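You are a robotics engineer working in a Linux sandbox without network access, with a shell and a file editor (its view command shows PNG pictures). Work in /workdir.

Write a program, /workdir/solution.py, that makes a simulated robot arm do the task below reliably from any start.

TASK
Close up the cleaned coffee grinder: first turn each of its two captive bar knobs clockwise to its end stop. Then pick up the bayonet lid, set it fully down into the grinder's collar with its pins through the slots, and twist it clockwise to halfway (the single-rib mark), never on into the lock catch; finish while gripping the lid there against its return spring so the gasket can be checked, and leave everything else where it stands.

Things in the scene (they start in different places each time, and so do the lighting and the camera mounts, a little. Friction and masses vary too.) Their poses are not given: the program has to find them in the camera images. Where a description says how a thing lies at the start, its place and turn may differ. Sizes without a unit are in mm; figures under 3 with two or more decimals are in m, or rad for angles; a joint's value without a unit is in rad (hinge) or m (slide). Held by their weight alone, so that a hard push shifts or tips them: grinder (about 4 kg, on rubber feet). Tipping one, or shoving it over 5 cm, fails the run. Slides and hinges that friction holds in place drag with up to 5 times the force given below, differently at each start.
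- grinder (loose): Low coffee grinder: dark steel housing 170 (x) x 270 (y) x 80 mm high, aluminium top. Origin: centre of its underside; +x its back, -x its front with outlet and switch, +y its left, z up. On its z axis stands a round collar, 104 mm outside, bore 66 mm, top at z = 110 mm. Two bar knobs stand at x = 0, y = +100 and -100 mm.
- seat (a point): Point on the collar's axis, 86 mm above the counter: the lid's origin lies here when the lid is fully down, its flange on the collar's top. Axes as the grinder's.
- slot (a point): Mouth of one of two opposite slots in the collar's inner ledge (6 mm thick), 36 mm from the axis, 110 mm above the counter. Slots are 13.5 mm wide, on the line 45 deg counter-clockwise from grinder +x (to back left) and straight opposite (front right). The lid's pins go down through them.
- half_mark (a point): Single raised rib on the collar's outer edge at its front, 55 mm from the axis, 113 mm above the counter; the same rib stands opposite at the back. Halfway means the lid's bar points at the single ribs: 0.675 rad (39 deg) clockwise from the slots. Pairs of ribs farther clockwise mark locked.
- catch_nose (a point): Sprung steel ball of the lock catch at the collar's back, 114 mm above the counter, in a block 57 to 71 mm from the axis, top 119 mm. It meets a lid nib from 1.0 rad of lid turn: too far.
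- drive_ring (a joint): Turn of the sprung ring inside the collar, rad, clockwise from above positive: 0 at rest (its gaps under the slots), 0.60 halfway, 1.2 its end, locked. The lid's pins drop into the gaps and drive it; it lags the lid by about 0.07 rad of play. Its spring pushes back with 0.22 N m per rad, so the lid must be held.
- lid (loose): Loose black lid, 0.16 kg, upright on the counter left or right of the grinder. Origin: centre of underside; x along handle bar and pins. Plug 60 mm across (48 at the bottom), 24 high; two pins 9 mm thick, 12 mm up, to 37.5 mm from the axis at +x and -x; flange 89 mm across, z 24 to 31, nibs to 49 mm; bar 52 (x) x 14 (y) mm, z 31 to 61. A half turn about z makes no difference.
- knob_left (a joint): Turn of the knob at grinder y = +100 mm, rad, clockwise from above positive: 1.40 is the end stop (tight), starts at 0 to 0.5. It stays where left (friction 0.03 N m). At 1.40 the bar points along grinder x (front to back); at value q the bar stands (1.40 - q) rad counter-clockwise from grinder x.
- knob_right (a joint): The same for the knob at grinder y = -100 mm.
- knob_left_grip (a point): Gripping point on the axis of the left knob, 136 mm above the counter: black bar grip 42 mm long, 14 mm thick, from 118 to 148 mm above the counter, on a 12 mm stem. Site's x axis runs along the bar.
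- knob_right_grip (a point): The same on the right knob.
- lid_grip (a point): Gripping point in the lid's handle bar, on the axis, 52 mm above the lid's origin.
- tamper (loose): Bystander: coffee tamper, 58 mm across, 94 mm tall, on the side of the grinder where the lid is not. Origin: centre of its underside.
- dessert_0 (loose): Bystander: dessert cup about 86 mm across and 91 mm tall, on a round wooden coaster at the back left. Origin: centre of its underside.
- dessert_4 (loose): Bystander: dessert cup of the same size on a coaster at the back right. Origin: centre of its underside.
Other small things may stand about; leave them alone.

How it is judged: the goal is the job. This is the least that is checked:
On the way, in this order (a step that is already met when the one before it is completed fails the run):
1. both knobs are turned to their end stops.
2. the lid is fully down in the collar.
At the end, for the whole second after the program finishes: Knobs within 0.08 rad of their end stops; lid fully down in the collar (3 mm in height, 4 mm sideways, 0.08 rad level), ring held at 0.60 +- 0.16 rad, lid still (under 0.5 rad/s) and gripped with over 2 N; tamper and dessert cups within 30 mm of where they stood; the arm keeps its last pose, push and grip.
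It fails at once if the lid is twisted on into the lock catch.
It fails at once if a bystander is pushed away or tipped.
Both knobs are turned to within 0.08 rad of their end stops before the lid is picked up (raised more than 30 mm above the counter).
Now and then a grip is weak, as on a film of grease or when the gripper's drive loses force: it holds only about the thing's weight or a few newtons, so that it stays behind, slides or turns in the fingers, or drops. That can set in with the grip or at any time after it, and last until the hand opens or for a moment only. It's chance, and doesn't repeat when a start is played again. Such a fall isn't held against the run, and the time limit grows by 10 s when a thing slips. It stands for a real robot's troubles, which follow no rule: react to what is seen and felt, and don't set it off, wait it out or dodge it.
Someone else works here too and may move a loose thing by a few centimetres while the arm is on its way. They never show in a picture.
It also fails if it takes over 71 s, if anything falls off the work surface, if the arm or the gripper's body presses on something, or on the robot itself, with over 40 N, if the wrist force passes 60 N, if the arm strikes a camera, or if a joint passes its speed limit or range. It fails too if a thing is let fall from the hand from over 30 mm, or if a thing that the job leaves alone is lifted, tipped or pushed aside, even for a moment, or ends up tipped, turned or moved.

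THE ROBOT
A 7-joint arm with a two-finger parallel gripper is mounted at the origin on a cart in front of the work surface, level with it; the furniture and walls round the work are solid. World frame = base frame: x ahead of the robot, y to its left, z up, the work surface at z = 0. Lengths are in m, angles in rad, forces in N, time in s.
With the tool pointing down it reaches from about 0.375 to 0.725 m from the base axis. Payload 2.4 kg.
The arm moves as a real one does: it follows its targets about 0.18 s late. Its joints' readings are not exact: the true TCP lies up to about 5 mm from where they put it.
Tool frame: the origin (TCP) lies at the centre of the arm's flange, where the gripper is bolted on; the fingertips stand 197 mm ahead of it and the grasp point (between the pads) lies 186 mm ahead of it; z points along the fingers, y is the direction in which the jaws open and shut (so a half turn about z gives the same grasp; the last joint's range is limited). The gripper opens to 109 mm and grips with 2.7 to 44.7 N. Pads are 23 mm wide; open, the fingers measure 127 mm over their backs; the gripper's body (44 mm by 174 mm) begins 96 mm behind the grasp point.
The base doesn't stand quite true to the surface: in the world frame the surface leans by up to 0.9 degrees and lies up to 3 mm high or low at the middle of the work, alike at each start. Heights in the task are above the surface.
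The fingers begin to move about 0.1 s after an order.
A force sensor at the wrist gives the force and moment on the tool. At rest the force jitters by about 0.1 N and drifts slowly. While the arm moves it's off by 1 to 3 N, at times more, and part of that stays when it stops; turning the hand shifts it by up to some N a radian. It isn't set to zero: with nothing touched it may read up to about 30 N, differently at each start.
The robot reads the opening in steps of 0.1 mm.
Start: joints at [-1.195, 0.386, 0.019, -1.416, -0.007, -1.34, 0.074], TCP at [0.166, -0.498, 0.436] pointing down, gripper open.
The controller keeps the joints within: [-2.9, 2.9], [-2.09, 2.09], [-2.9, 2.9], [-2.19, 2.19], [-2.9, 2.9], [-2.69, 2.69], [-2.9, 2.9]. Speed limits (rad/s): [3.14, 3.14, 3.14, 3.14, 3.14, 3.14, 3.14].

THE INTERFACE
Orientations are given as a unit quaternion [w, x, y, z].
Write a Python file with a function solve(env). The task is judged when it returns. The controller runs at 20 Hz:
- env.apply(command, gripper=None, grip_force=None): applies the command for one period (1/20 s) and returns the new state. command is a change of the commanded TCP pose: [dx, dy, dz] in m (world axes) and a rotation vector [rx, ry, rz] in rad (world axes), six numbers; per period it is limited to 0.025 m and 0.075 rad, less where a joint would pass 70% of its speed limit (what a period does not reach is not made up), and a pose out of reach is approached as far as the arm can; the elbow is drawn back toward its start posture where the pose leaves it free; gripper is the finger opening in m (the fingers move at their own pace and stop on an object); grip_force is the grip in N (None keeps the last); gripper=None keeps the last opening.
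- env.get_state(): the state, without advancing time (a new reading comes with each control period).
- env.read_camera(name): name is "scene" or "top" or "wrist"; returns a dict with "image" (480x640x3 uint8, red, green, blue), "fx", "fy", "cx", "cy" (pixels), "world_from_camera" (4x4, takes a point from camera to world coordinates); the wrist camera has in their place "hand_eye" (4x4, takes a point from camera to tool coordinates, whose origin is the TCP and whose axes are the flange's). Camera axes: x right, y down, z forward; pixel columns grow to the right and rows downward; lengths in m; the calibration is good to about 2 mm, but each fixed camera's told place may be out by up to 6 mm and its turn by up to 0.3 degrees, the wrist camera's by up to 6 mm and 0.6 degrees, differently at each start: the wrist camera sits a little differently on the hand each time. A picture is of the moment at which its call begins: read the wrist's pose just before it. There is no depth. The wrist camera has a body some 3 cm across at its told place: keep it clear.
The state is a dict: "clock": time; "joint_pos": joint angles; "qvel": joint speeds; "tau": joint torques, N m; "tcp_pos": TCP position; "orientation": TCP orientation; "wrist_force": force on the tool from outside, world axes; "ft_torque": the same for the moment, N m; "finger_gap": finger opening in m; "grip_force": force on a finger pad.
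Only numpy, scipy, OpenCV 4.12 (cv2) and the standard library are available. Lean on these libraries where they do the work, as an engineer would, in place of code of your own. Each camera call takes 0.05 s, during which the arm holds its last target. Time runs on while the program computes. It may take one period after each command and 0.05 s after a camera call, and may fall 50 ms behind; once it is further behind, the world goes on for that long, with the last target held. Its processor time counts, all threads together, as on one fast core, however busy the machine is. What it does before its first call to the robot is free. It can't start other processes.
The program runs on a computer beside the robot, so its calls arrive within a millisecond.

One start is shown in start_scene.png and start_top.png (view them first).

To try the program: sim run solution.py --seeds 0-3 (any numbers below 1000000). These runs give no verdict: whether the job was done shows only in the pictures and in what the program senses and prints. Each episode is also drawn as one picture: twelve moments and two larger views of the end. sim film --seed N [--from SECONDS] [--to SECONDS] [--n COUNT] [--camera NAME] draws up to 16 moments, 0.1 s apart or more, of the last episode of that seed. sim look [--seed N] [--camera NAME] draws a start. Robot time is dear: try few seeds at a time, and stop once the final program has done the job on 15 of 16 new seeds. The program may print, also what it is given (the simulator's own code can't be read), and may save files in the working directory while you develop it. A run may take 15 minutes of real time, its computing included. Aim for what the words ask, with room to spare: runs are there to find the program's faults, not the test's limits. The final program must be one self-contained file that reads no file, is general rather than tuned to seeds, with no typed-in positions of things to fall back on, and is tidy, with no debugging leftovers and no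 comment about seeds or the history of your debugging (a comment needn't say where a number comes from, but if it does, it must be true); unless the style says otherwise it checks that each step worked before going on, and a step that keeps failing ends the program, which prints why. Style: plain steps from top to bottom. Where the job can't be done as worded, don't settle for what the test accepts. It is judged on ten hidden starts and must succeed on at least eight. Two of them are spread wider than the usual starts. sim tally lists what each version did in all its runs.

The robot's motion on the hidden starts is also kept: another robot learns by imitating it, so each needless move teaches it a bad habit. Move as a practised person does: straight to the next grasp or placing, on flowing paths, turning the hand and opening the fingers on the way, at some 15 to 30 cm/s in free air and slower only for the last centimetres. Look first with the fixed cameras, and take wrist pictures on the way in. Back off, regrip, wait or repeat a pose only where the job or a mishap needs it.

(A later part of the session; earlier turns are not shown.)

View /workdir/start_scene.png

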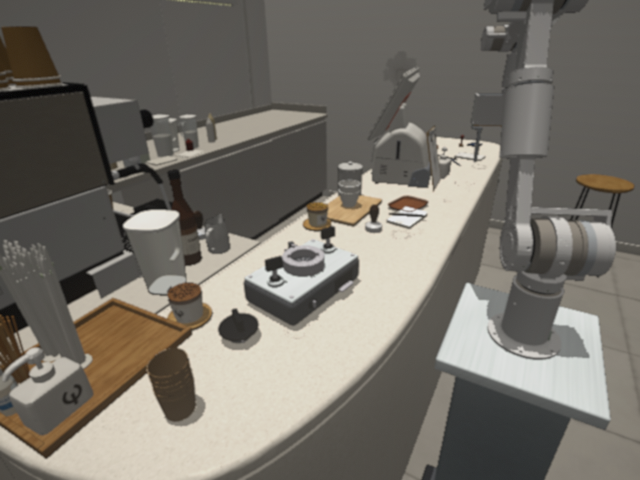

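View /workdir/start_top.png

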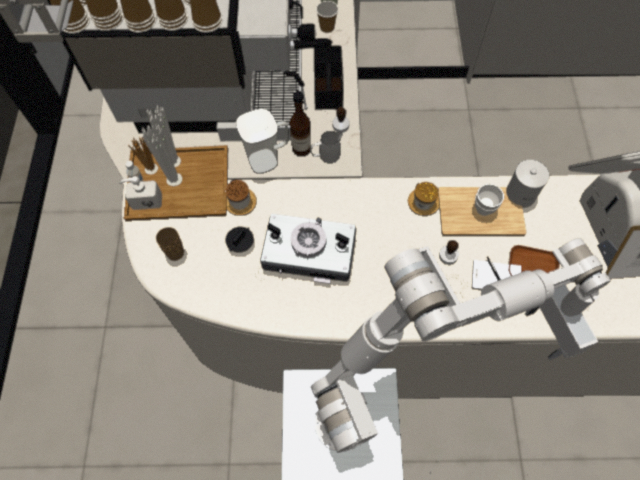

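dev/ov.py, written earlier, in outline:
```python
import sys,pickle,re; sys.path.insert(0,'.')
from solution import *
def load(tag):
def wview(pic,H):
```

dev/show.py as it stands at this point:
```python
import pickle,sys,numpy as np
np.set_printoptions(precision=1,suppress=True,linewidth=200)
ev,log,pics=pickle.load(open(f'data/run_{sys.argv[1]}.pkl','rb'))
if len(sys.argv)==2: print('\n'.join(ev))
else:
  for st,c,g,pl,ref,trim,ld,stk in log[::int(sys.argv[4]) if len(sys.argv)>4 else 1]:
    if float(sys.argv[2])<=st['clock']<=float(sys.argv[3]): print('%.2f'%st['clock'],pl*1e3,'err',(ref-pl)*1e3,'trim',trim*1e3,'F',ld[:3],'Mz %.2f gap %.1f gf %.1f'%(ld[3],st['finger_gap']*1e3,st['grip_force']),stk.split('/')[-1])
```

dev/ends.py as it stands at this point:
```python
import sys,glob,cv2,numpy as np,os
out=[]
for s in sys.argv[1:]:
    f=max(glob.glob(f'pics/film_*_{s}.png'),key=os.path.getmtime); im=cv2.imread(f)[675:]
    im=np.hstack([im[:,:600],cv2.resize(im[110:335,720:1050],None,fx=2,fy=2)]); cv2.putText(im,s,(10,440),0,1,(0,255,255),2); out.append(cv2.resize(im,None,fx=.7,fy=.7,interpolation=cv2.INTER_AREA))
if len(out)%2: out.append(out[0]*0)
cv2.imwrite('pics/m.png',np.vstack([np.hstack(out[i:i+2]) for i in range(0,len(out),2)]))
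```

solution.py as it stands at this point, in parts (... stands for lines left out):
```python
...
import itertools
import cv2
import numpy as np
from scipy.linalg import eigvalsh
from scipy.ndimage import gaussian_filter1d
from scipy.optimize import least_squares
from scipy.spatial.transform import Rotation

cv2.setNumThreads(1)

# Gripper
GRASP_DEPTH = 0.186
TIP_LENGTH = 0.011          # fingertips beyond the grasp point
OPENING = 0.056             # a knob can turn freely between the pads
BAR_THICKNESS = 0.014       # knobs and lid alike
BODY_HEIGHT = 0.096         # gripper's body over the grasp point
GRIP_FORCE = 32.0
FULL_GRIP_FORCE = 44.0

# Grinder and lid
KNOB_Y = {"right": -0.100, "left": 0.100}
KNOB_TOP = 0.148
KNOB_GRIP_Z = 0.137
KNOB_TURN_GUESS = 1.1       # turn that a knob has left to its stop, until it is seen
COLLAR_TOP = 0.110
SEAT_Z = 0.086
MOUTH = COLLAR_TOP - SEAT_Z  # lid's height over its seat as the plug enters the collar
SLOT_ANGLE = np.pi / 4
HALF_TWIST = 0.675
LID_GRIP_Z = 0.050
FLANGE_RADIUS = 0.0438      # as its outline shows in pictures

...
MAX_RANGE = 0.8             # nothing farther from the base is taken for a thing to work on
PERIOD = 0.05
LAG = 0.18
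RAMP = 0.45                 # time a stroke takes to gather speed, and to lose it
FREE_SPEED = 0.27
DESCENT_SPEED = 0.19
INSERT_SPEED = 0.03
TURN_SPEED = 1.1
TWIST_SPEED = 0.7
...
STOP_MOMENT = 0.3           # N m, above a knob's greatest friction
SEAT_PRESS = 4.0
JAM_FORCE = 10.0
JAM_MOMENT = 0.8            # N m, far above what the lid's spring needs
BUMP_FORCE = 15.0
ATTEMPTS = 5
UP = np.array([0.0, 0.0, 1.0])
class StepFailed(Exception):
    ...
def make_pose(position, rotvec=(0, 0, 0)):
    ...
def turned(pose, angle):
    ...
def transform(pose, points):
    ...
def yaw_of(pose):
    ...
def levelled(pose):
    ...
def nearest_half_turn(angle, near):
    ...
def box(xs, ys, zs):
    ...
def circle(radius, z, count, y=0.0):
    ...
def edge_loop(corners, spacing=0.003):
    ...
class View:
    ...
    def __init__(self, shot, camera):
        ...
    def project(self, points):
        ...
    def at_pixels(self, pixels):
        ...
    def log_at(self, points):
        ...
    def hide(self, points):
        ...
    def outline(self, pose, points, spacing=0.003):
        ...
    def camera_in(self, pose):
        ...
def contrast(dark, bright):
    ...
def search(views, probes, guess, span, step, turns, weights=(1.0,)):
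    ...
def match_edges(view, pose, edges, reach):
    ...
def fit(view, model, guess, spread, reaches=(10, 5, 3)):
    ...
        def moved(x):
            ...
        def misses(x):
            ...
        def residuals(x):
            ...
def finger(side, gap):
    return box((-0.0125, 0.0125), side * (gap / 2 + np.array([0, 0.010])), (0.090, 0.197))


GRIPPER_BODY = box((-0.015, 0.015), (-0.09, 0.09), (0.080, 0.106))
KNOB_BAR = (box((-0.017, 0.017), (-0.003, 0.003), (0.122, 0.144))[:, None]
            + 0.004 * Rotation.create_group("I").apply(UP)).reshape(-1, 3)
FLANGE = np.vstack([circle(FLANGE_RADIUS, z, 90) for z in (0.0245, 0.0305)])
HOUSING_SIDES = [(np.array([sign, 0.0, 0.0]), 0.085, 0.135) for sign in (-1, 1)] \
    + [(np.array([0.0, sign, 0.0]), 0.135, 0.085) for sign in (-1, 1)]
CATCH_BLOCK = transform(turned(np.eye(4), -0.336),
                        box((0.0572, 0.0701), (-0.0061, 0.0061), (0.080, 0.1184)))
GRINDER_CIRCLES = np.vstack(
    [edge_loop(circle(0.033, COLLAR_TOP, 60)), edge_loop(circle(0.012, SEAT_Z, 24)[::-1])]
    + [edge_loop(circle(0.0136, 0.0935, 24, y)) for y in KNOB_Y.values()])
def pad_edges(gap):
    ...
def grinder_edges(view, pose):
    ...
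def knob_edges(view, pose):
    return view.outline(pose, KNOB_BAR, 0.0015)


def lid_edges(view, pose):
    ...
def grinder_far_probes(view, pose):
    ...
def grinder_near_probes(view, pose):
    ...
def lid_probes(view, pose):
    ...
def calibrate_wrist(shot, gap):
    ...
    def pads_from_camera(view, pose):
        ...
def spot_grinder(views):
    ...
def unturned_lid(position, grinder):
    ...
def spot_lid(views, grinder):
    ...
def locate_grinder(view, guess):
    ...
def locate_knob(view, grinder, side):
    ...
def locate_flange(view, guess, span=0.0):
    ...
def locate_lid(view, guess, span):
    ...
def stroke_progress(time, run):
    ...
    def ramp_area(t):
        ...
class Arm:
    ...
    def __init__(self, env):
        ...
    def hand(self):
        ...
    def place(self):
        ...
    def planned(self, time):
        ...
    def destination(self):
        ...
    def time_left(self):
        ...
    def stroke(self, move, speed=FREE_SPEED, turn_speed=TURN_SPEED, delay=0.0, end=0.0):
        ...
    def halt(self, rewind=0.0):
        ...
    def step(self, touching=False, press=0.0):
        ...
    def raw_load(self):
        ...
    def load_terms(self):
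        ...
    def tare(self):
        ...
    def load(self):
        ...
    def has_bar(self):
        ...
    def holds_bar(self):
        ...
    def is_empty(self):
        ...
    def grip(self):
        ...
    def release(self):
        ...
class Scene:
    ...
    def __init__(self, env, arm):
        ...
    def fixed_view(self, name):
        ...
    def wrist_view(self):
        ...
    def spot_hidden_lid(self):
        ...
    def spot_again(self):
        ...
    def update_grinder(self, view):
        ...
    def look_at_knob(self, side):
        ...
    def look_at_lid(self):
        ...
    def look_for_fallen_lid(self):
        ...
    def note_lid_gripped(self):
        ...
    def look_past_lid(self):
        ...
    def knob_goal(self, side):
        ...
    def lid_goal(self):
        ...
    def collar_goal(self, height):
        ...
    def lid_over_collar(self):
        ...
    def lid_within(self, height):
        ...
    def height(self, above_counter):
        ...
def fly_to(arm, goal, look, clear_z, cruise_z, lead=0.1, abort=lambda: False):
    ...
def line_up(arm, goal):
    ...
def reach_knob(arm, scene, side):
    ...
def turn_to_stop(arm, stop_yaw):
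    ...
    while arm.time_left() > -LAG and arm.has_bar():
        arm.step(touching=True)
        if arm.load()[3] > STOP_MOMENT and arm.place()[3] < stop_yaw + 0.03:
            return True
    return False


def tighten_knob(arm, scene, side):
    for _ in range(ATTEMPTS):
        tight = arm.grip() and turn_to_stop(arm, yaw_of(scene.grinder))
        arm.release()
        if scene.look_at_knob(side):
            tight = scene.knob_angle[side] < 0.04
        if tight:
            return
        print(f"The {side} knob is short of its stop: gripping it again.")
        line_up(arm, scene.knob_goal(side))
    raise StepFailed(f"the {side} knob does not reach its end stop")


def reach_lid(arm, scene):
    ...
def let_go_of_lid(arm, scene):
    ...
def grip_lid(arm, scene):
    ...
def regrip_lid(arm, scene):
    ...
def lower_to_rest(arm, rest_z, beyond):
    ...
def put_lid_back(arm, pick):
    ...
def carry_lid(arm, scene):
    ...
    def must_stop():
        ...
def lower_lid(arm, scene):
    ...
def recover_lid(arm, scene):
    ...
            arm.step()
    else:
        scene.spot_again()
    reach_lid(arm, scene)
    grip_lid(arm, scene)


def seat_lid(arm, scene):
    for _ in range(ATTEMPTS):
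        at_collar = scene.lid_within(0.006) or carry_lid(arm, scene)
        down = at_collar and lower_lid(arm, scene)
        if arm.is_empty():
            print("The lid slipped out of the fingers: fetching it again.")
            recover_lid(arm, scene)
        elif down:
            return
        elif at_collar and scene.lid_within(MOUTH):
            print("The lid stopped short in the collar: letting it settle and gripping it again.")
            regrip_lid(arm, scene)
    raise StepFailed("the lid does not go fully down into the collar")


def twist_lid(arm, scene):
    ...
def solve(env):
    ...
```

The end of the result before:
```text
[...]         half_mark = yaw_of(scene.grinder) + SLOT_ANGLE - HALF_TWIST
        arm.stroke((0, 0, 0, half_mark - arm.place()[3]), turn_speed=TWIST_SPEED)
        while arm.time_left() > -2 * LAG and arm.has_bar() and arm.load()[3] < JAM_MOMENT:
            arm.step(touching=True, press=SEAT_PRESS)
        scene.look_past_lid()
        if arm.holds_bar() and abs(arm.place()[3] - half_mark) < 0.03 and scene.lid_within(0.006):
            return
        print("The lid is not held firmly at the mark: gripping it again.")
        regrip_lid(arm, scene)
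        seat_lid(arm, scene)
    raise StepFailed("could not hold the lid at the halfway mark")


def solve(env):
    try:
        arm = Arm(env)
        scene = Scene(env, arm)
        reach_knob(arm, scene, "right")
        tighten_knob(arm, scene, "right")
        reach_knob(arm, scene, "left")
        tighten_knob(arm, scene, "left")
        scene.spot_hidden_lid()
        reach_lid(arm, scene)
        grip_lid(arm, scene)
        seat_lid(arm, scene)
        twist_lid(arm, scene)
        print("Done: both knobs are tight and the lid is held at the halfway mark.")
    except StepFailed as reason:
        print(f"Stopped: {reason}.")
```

```bash
cd /workdir; python3 - <<'E'
import sys; sys.path.insert(0,'dev')
from ov import *
np.set_printoptions(precision=2,suppress=True,linewidth=200)
out=[]
ev,log,pics,H,g=load('1')
for i,side in((4,'right'),(6,'right'),(10,'left')):
    v,h=wview(pics[i],H); G=locate_grinder(v,g); a=locate_knob(v,G,side); base=turned(G@make_pose((0,KNOB_Y[side],0)),a or 0)
    pose,q=fit(v,knob_edges,base,np.array([1e-3,1e-3,1e-3,1e-4,1e-4,.2]),(6,3,2)); print(q,(pose-base)[:3,3]*1e3)
    im=pics[i][2]['image'][:,:,::-1].copy(); raw=im.copy(); draw(im,v,pose,knob_edges); out.append(np.vstack([cv2.resize(x[200:420,220:440],None,fx=2.5,fy=2.5) for x in (raw,im)]))
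cv2.imwrite('pics/m.png',np.hstack(out))
E
for s in 20 21 22 23 24 25 30; do python3 dev/show.py $s | grep locate_knob | awk '{printf $5" "}'; echo; done
```

View /workdir/pics/m.png

```text
0.6222922091410388 [ 0.14  0.17 -1.57]
0.5508490881255019 [-0.41 -0.16 -1.69]
0.5226388590217336 [-0.19 -1.   -0.58]
[0.86] [0.74] [0.71] [0.65] [0.62] [0.91] [0.88] [0.68] [0.69] 
[0.84] [0.9] [0.83] [0.79] [0.87] [0.91] [0.91] [0.87] 
[0.82] [0.85] [0.82] [0.87] [0.93] [0.93] [0.85] [0.83] 
[0.86] [0.94] [0.86] [0.73] [0.94] [0.93] [0.79] [0.75] 
[0.82] [0.89] [0.72] [0.91] [0.9] [0.91] [0.86] [0.88] 
[0.76] [0.87] [0.71] [0.86] [0.91] [0.95] [0.88] [0.87] 
 [0.9] [0.83] [0.86] [0.64] [0.31] [0.77] [0.83] [0.77]
```

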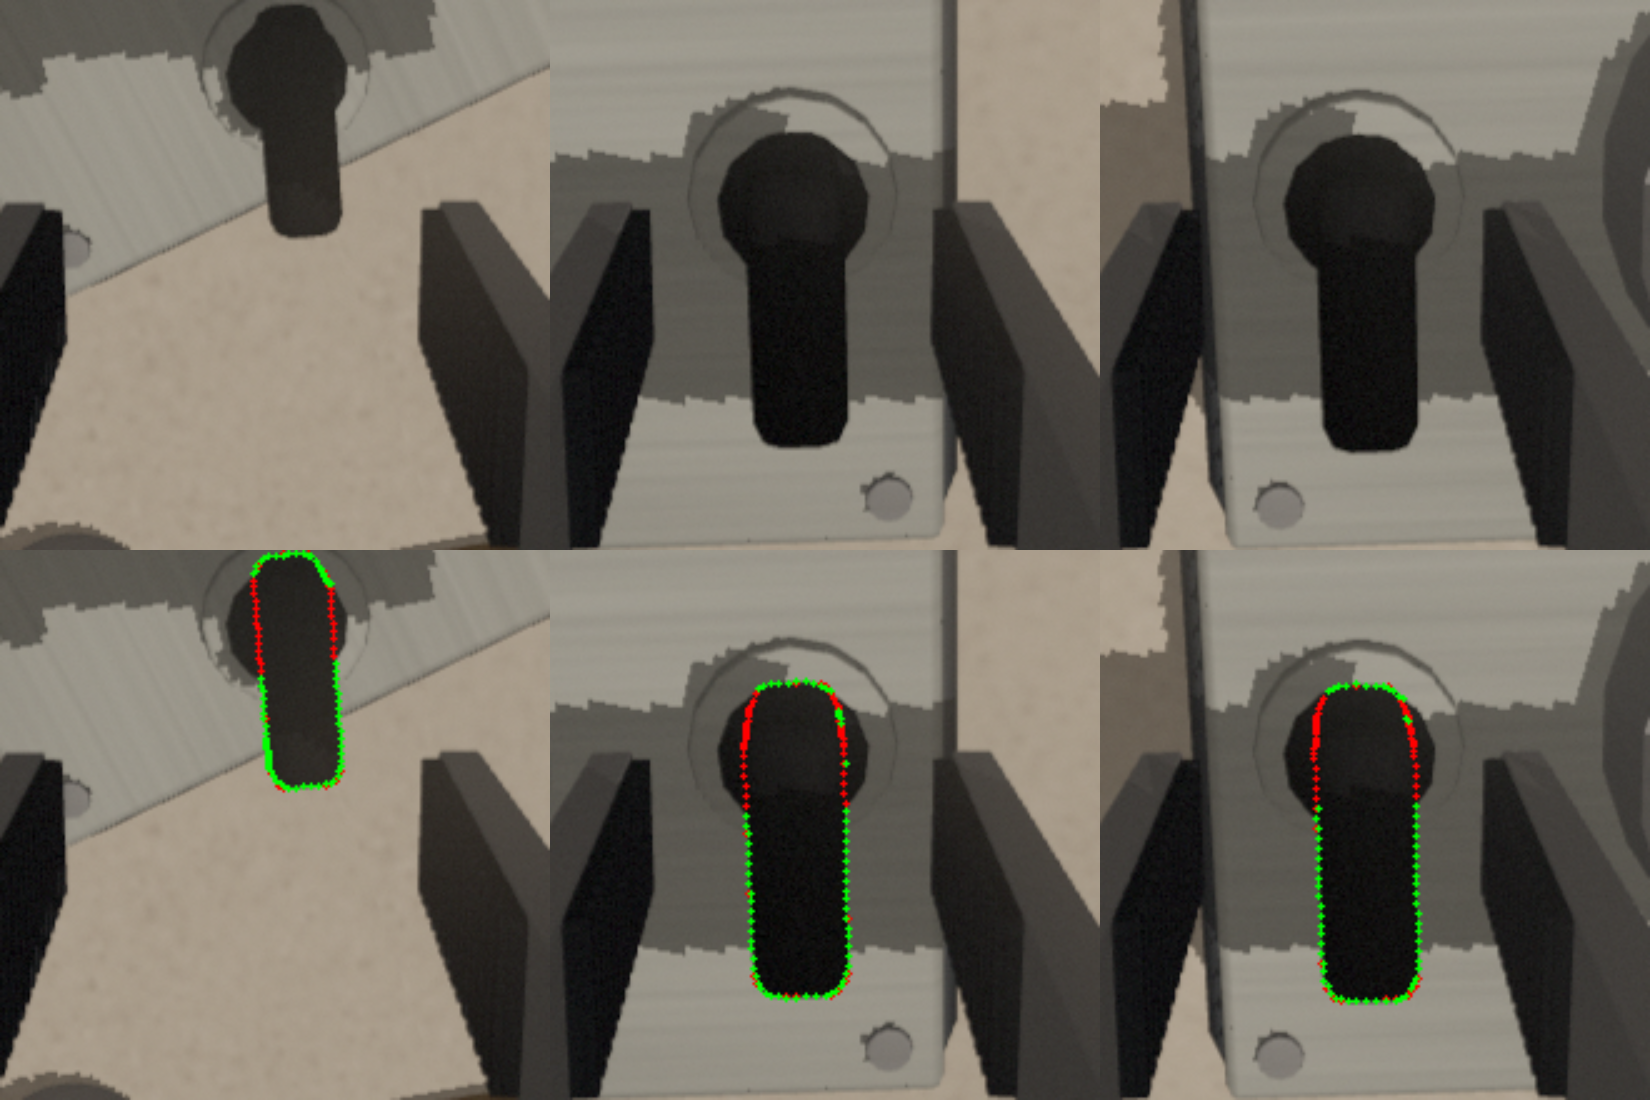

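```bash
cd /workdir; python3 - <<'E'
exec(open('dev/ed.py').read())
rep('''    return view.outline(pose, KNOB_BAR, 0.0015)
''','''    """The bar's outline, but for where it crosses the knob's equally dark foot."""
    edges, camera = view.outline(pose, KNOB_BAR, 0.0015), view.camera_in(pose)
    rays = edges.mean(axis=1) - camera
    behind = camera + rays * (KNOB_FOOT_Z - camera[2]) / rays[:, 2:]
    return edges[np.linalg.norm(behind[:, :2], axis=1) > KNOB_FOOT_RADIUS]
''')
rep("circle(0.0136, 0.0935, 24, y)","circle(KNOB_FOOT_RADIUS, KNOB_FOOT_Z, 24, y)")
rep("KNOB_GRIP_Z = 0.137\n","KNOB_GRIP_Z = 0.137\nKNOB_FOOT_RADIUS = 0.0136\nKNOB_FOOT_Z = 0.0935\n")
rep('''def seat_lid(arm, scene):
''','''def seat_lid(arm, scene):
    """Bring the gripped lid fully down into the collar, its pins through the slots."""
    jammed_before = False
''')
rep('''        elif at_collar and scene.lid_within(MOUTH):
            print("The lid stopped short in the collar: letting it settle and gripping it again.")
            regrip_lid(arm, scene)
''','''        elif at_collar and jammed_before and scene.lid_within(MOUTH):
            print("The lid stopped short again: letting it settle and taking a fresh grip.")
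            regrip_lid(arm, scene)
        elif at_collar:
            print("The lid stopped short of its seat: lifting it to line it up again.")
            jammed_before = True
''')
rep('''def tighten_knob(arm, scene, side):
''','''def tighten_knob(arm, scene, side):
    """Grip, turn and let go of the knob between the fingers until it stands at its end stop."""
''')
rep("cv2.setNumThreads(1)\n","cv2.setNumThreads(1)        # processor time counts over all threads\n")
save()
E
OPENBLAS_NUM_THREADS=1 python3 - <<'E'
import sys; sys.path.insert(0,'dev')
from ov import *
import solution as S
f0=S.fit; Q=[0]
def f(*a): r=f0(*a); Q[0]=r[1]; return r
S.fit=f
for tag in '1 11 14 20 30'.split():
    ev,log,pics,H,g=load(tag); o=[]
    for i in sorted({int(re.search(r'#(\d+)',e).group(1)) for e in ev if 'locate_knob' in e}):
        v,h=wview(pics[i],H); G=locate_grinder(v,g)
        for side in KNOB_Y:
            Q[0]=0; a=locate_knob(v,G,side)
            if Q[0]: o.append('%s %s(%.2f)'%(side[0],a and round(a,2),Q[0]))
    print(tag,*o)
E
sim run solution.py --seeds 1000-1005; python3 dev/ends.py 1000 1001 1002 1003 1004 1005
```

View /workdir/pics/m.png

```text
1 r 1.19(0.87) r 1.19(0.92) r 1.19(0.91) r 0.9(0.90) r 0.0(0.90) l 1.25(0.91) l 1.24(0.94) l 1.25(0.91) l 0.0(0.90)
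11 r 0.93(0.80) r 0.94(0.91) r -0.0(0.89) l None(0.46) l 1.33(0.91) l 0.0(0.87)
14 r 1.12(0.89) r 1.13(0.93) r 1.13(0.91) r 0.0(0.87) l 1.08(0.94) l 1.08(0.91) l 1.09(0.91) l 0.0(0.87)
20 r 1.37(0.84) r 1.37(0.91) r 1.37(0.91) r 1.37(0.91) r 0.0(0.90) l 1.2(0.93) l 1.19(0.96) l 1.2(0.91) l -0.0(0.91)
30 r 0.97(0.91) r 0.98(0.91) r 0.0(0.88) l 1.07(0.72) l None(0.32) l 1.01(0.91) l 1.02(0.91) l 0.0(0.88)
seed 1000: ran (22.19 s, 0.09 s of it while the program computed)
  peaks (forces smoothed over 0.04 s; joint_speed as a share of its limit): {'wrist_N': 12.73, 'joint_speed': 0.35}; upsets: ['lid was moved 30 mm at 1.0 s']
  printed:
    Done: both knobs are tight and the lid is held at the halfway mark.
seed 1001: ran (21.14 s, 0.09 s of it while the program computed)
  peaks (forces smoothed over 0.04 s; joint_speed as a share of its limit): {'wrist_N': 11.58, 'joint_speed': 0.33}; upsets: ['lid was moved 31 mm at 12.1 s']
  printed:
    Done: both knobs are tight and the lid is held at the halfway mark.
seed 1002: ran (22.55 s, 0.1 s of it while the program computed)
  peaks (forces smoothed over 0.04 s; joint_speed as a share of its limit): {'wrist_N': 9.31, 'joint_speed': 0.41}
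  printed:
    Done: both knobs are tight and the lid is held at the halfway mark.
seed 1003: ran (20.68 s, 0.08 s of it while the program computed)
  peaks (forces smoothed over 0.04 s; joint_speed as a share of its limit): {'wrist_N': 12.32, 'joint_speed': 0.36}; upsets: ['lid was moved 34 mm at 1.2 s']
  printed:
    Done: both knobs are tight and the lid is held at the halfway mark.
seed 1004: ran (22.27 s, 0.07 s of it while the program computed)
  peaks (forces smoothed over 0.04 s; joint_speed as a share of its limit): {'wrist_N': 5.15, 'joint_speed': 0.38}; upsets: ['lid was moved 32 mm at 1.8 s']
  printed:
    Done: both knobs are tight and the lid is held at the halfway mark.
seed 1005: ran (21.94 s, 0.09 s of it while the program computed)
  peaks (forces smoothed over 0.04 s; joint_speed as a share of its limit): {'wrist_N': 13.93, 'joint_speed': 0.37}
  printed:
    Done: both knobs are tight and the lid is held at the halfway mark.
seed 1000 drawn, picture: /workdir/pics/film_30_1000.png
seed 1001 drawn, picture: /workdir/pics/film_30_1001.png
seed 1002 drawn, picture: /workdir/pics/film_30_1002.png
seed 1003 drawn, picture: /workdir/pics/film_30_1003.png
seed 1004 drawn, picture: /workdir/pics/film_30_1004.png
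seed 1005 drawn, picture: /workdir/pics/film_30_1005.png
6 run
```

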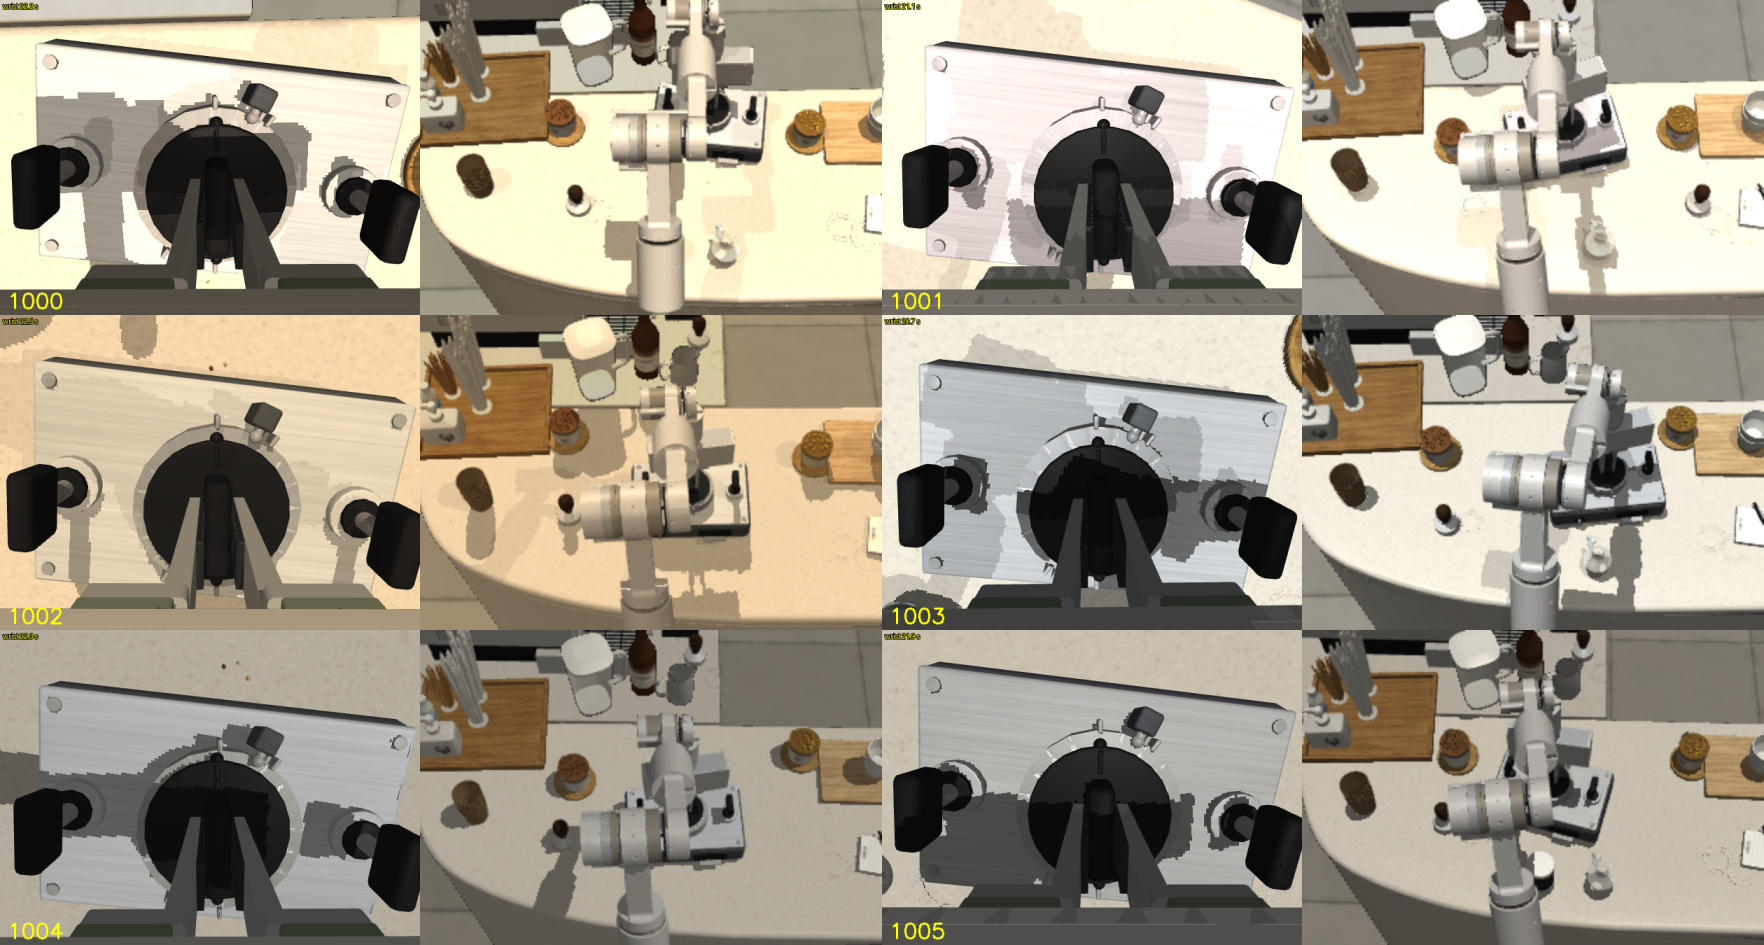

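```bash
cd /workdir; sim run solution.py --seeds 1006-1010 | grep -v drawn; python3 dev/ends.py 1006 1007 1008 1009 1010
```

View /workdir/pics/m.png

```text
seed 1006: ran (21.36 s, 0.06 s of it while the program computed)
  peaks (forces smoothed over 0.04 s; joint_speed as a share of its limit): {'wrist_N': 12.11, 'joint_speed': 0.57}; upsets: ['lid was moved 27 mm at 11.3 s']
  printed:
    Done: both knobs are tight and the lid is held at the halfway mark.
seed 1007: ran (20.76 s, 0.06 s of it while the program computed)
  peaks (forces smoothed over 0.04 s; joint_speed as a share of its limit): {'wrist_N': 12.63, 'joint_speed': 0.35}; upsets: ['lid was moved 19 mm at 1.7 s']
  printed:
    Done: both knobs are tight and the lid is held at the halfway mark.
seed 1008: ran (20.37 s, 0.07 s of it while the program computed)
  peaks (forces smoothed over 0.04 s; joint_speed as a share of its limit): {'wrist_N': 12.48, 'joint_speed': 0.39}; upsets: ['lid was moved 19 mm at 7.4 s']
  printed:
    Done: both knobs are tight and the lid is held at the halfway mark.
seed 1009: ran (21.01 s, 0.06 s of it while the program computed)
  peaks (forces smoothed over 0.04 s; joint_speed as a share of its limit): {'wrist_N': 11.79, 'joint_speed': 0.36}; upsets: ['lid was moved 32 mm at 11.1 s']
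  printed:
    Done: both knobs are tight and the lid is held at the halfway mark.
seed 1010: ran (22.82 s, 0.07 s of it while the program computed)
  peaks (forces smoothed over 0.04 s; joint_speed as a share of its limit): {'wrist_N': 11.88, 'joint_speed': 0.39}
  printed:
    Done: both knobs are tight and the lid is held at the halfway mark.
5 run
```

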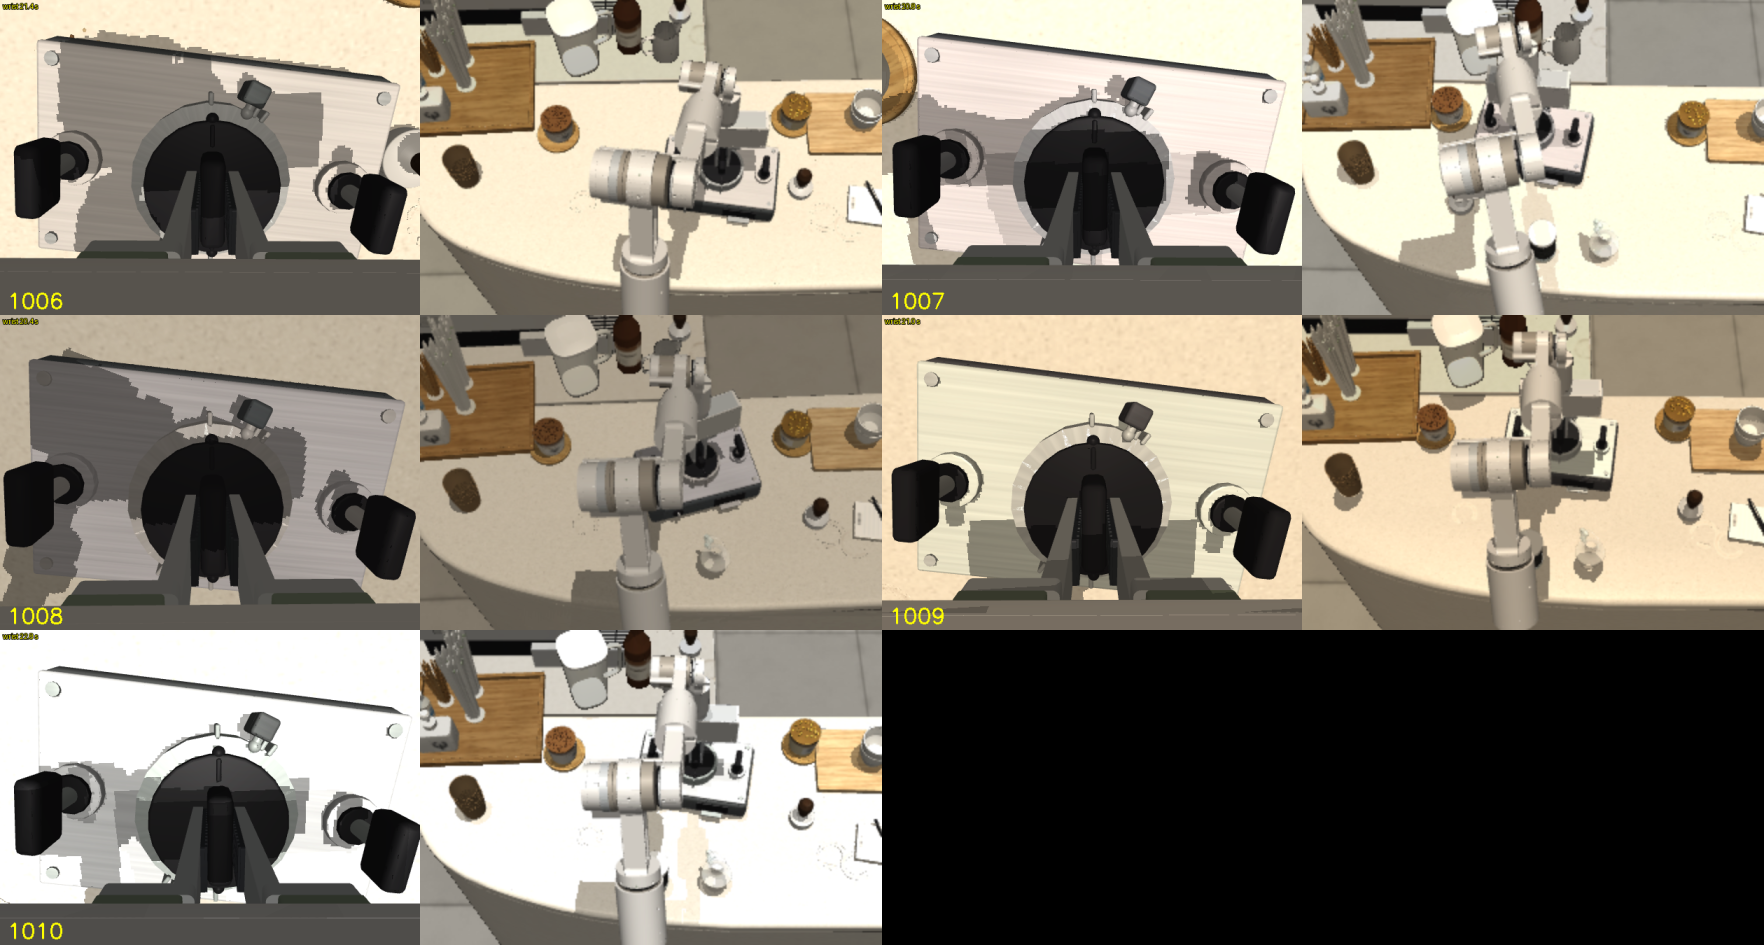

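```bash
cd /workdir; sim run solution.py --seeds 1011-1015 | grep -v drawn; python3 dev/ends.py 1011 1012 1013 1014 1015; sim tally | tail -15; grep -nEi 'seed|open\(|pickle|debug' solution.py; python3 - <<'E'
import re
s=open('solution.py').read()
print('unused:',[n for n in set(re.findall(r'def (\w+)',s)+re.findall(r'^([A-Z_]+) =',s,re.M)) if len(re.findall(r'\b'+n+r'\b',s))<2])
E
```

View /workdir/pics/m.png

```text
seed 1011: ran (21.57 s, 0.07 s of it while the program computed)
  peaks (forces smoothed over 0.04 s; joint_speed as a share of its limit): {'wrist_N': 12.5, 'joint_speed': 0.35}; upsets: ['lid was moved 32 mm at 1.6 s']
  printed:
    Done: both knobs are tight and the lid is held at the halfway mark.
seed 1012: ran (20.57 s, 0.07 s of it while the program computed)
  peaks (forces smoothed over 0.04 s; joint_speed as a share of its limit): {'wrist_N': 5.5, 'joint_speed': 0.36}
  printed:
    Done: both knobs are tight and the lid is held at the halfway mark.
seed 1013: ran (21.17 s, 0.07 s of it while the program computed)
  peaks (forces smoothed over 0.04 s; joint_speed as a share of its limit): {'wrist_N': 11.3, 'joint_speed': 0.41}; upsets: ['lid was moved 30 mm at 1.7 s']
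  printed:
    Done: both knobs are tight and the lid is held at the halfway mark.
seed 1014: ran (20.62 s, 0.07 s of it while the program computed)
  peaks (forces smoothed over 0.04 s; joint_speed as a share of its limit): {'wrist_N': 10.45, 'joint_speed': 0.5}
  printed:
    Done: both knobs are tight and the lid is held at the halfway mark.
seed 1015: ran (22.7 s, 0.05 s of it while the program computed)
  peaks (forces smoothed over 0.04 s; joint_speed as a share of its limit): {'wrist_N': 12.11, 'joint_speed': 0.52}; upsets: ['lid was moved 29 mm at 12.1 s']
  printed:
    Done: both knobs are tight and the lid is held at the halfway mark.
5 run
versions 1-6: 13 runs
version 7, dev/rec.py: 1 runs, on seeds 11; peak wrist force 12 N, highest fall 0 mm, largest shift of a thing to be left alone 0 mm
version 8, dev/rec.py: 1 runs, on seeds 14; peak wrist force 12 N, highest fall 0 mm, largest shift of a thing to be left alone 0 mm
version 9, dev/rec.py: 1 runs, on seeds 20; peak wrist force 14 N, highest fall 0 mm, largest shift of a thing to be left alone 0 mm
version 10, dev/rec.py: 1 runs, on seeds 21; peak wrist force 12 N, highest fall 0 mm, largest shift of a thing to be left alone 0 mm
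version 11, dev/rec.py: 1 runs, on seeds 22; peak wrist force 11 N, highest fall 0 mm, largest shift of a thing to be left alone 0 mm
version 12, dev/rec.py: 1 runs, on seeds 23; peak wrist force 9 N, highest fall 0 mm, largest shift of a thing to be left alone 0 mm
version 13, dev/rec.py: 1 runs, on seeds 24; peak wrist force 11 N, highest fall 0 mm, largest shift of a thing to be left alone 1 mm
version 14, dev/rec.py: 1 runs, on seeds 25; peak wrist force 10 N, highest fall 0 mm, largest shift of a thing to be left alone 0 mm
version 15, dev/rec.py: 1 runs, on seeds 30; peak wrist force 13 N, highest fall 0 mm, largest shift of a thing to be left alone 0 mm
version 16, dev/rec.py: 1 runs, on seeds 21; peak wrist force 12 N, highest fall 124 mm, largest shift of a thing to be left alone 0 mm
version 17, dev/rec.py: 1 runs, on seeds 1; peak wrist force 17 N, highest fall 2 mm, largest shift of a thing to be left alone 0 mm
version 18, solution.py as it stands: 16 runs, on seeds 1000-1015; peak wrist force 14 N, highest fall 0 mm, largest shift of a thing to be left alone 0 mm
unused: ['solve']
```

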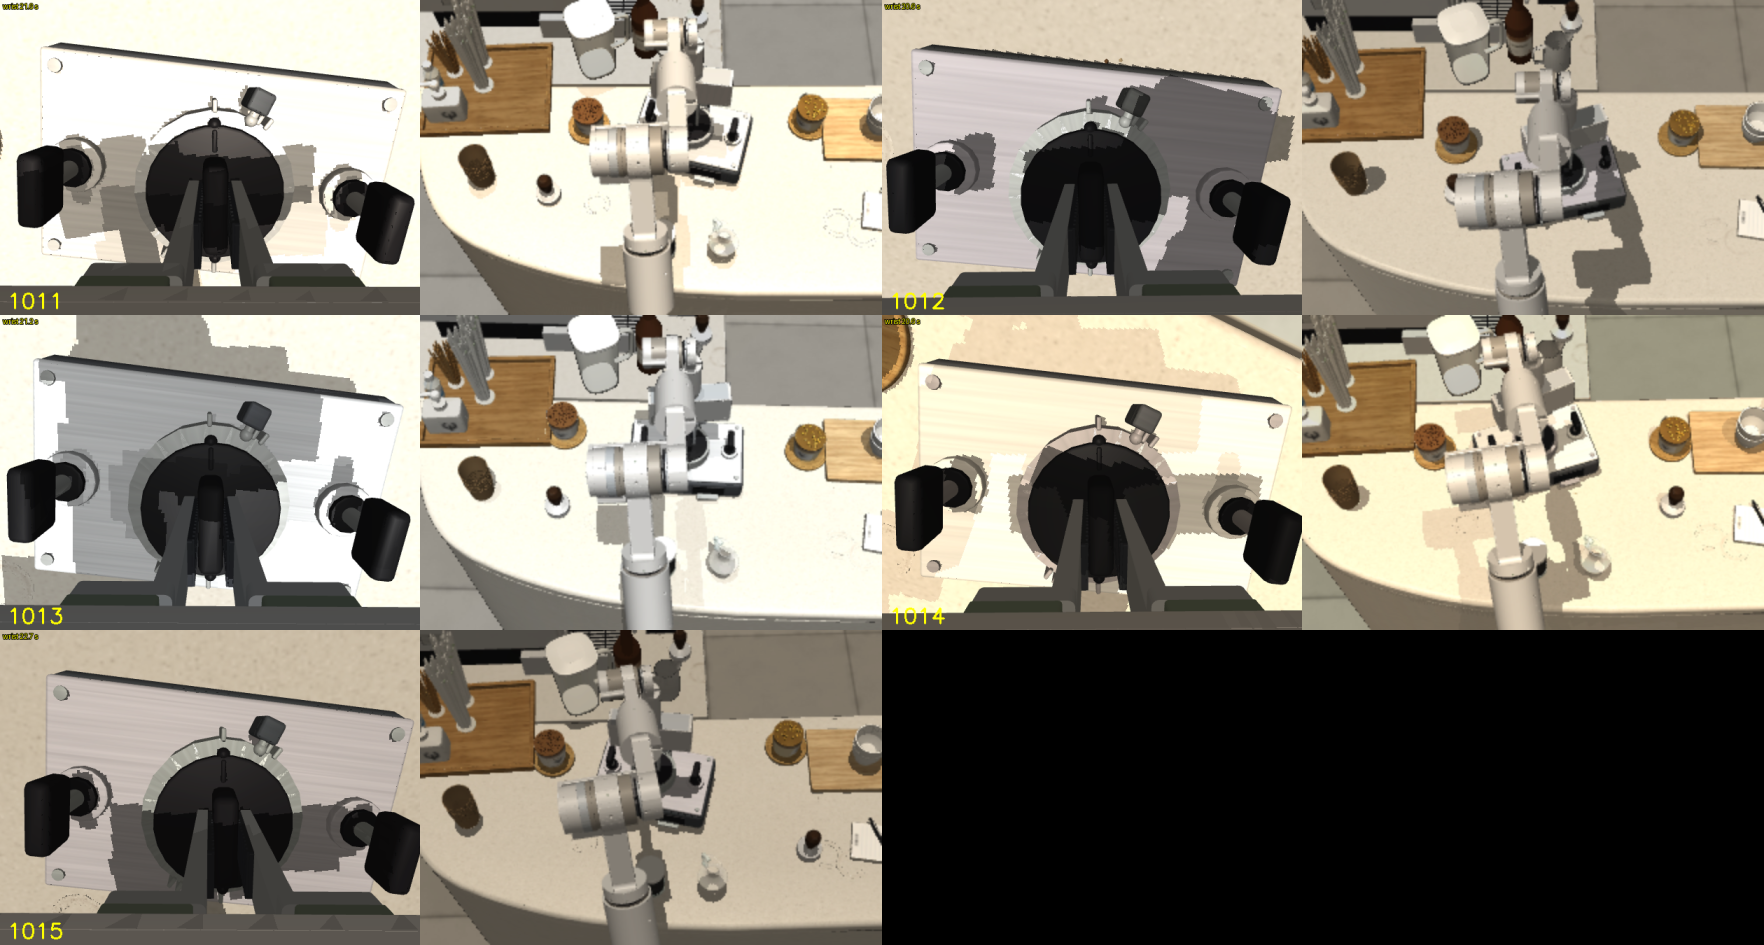

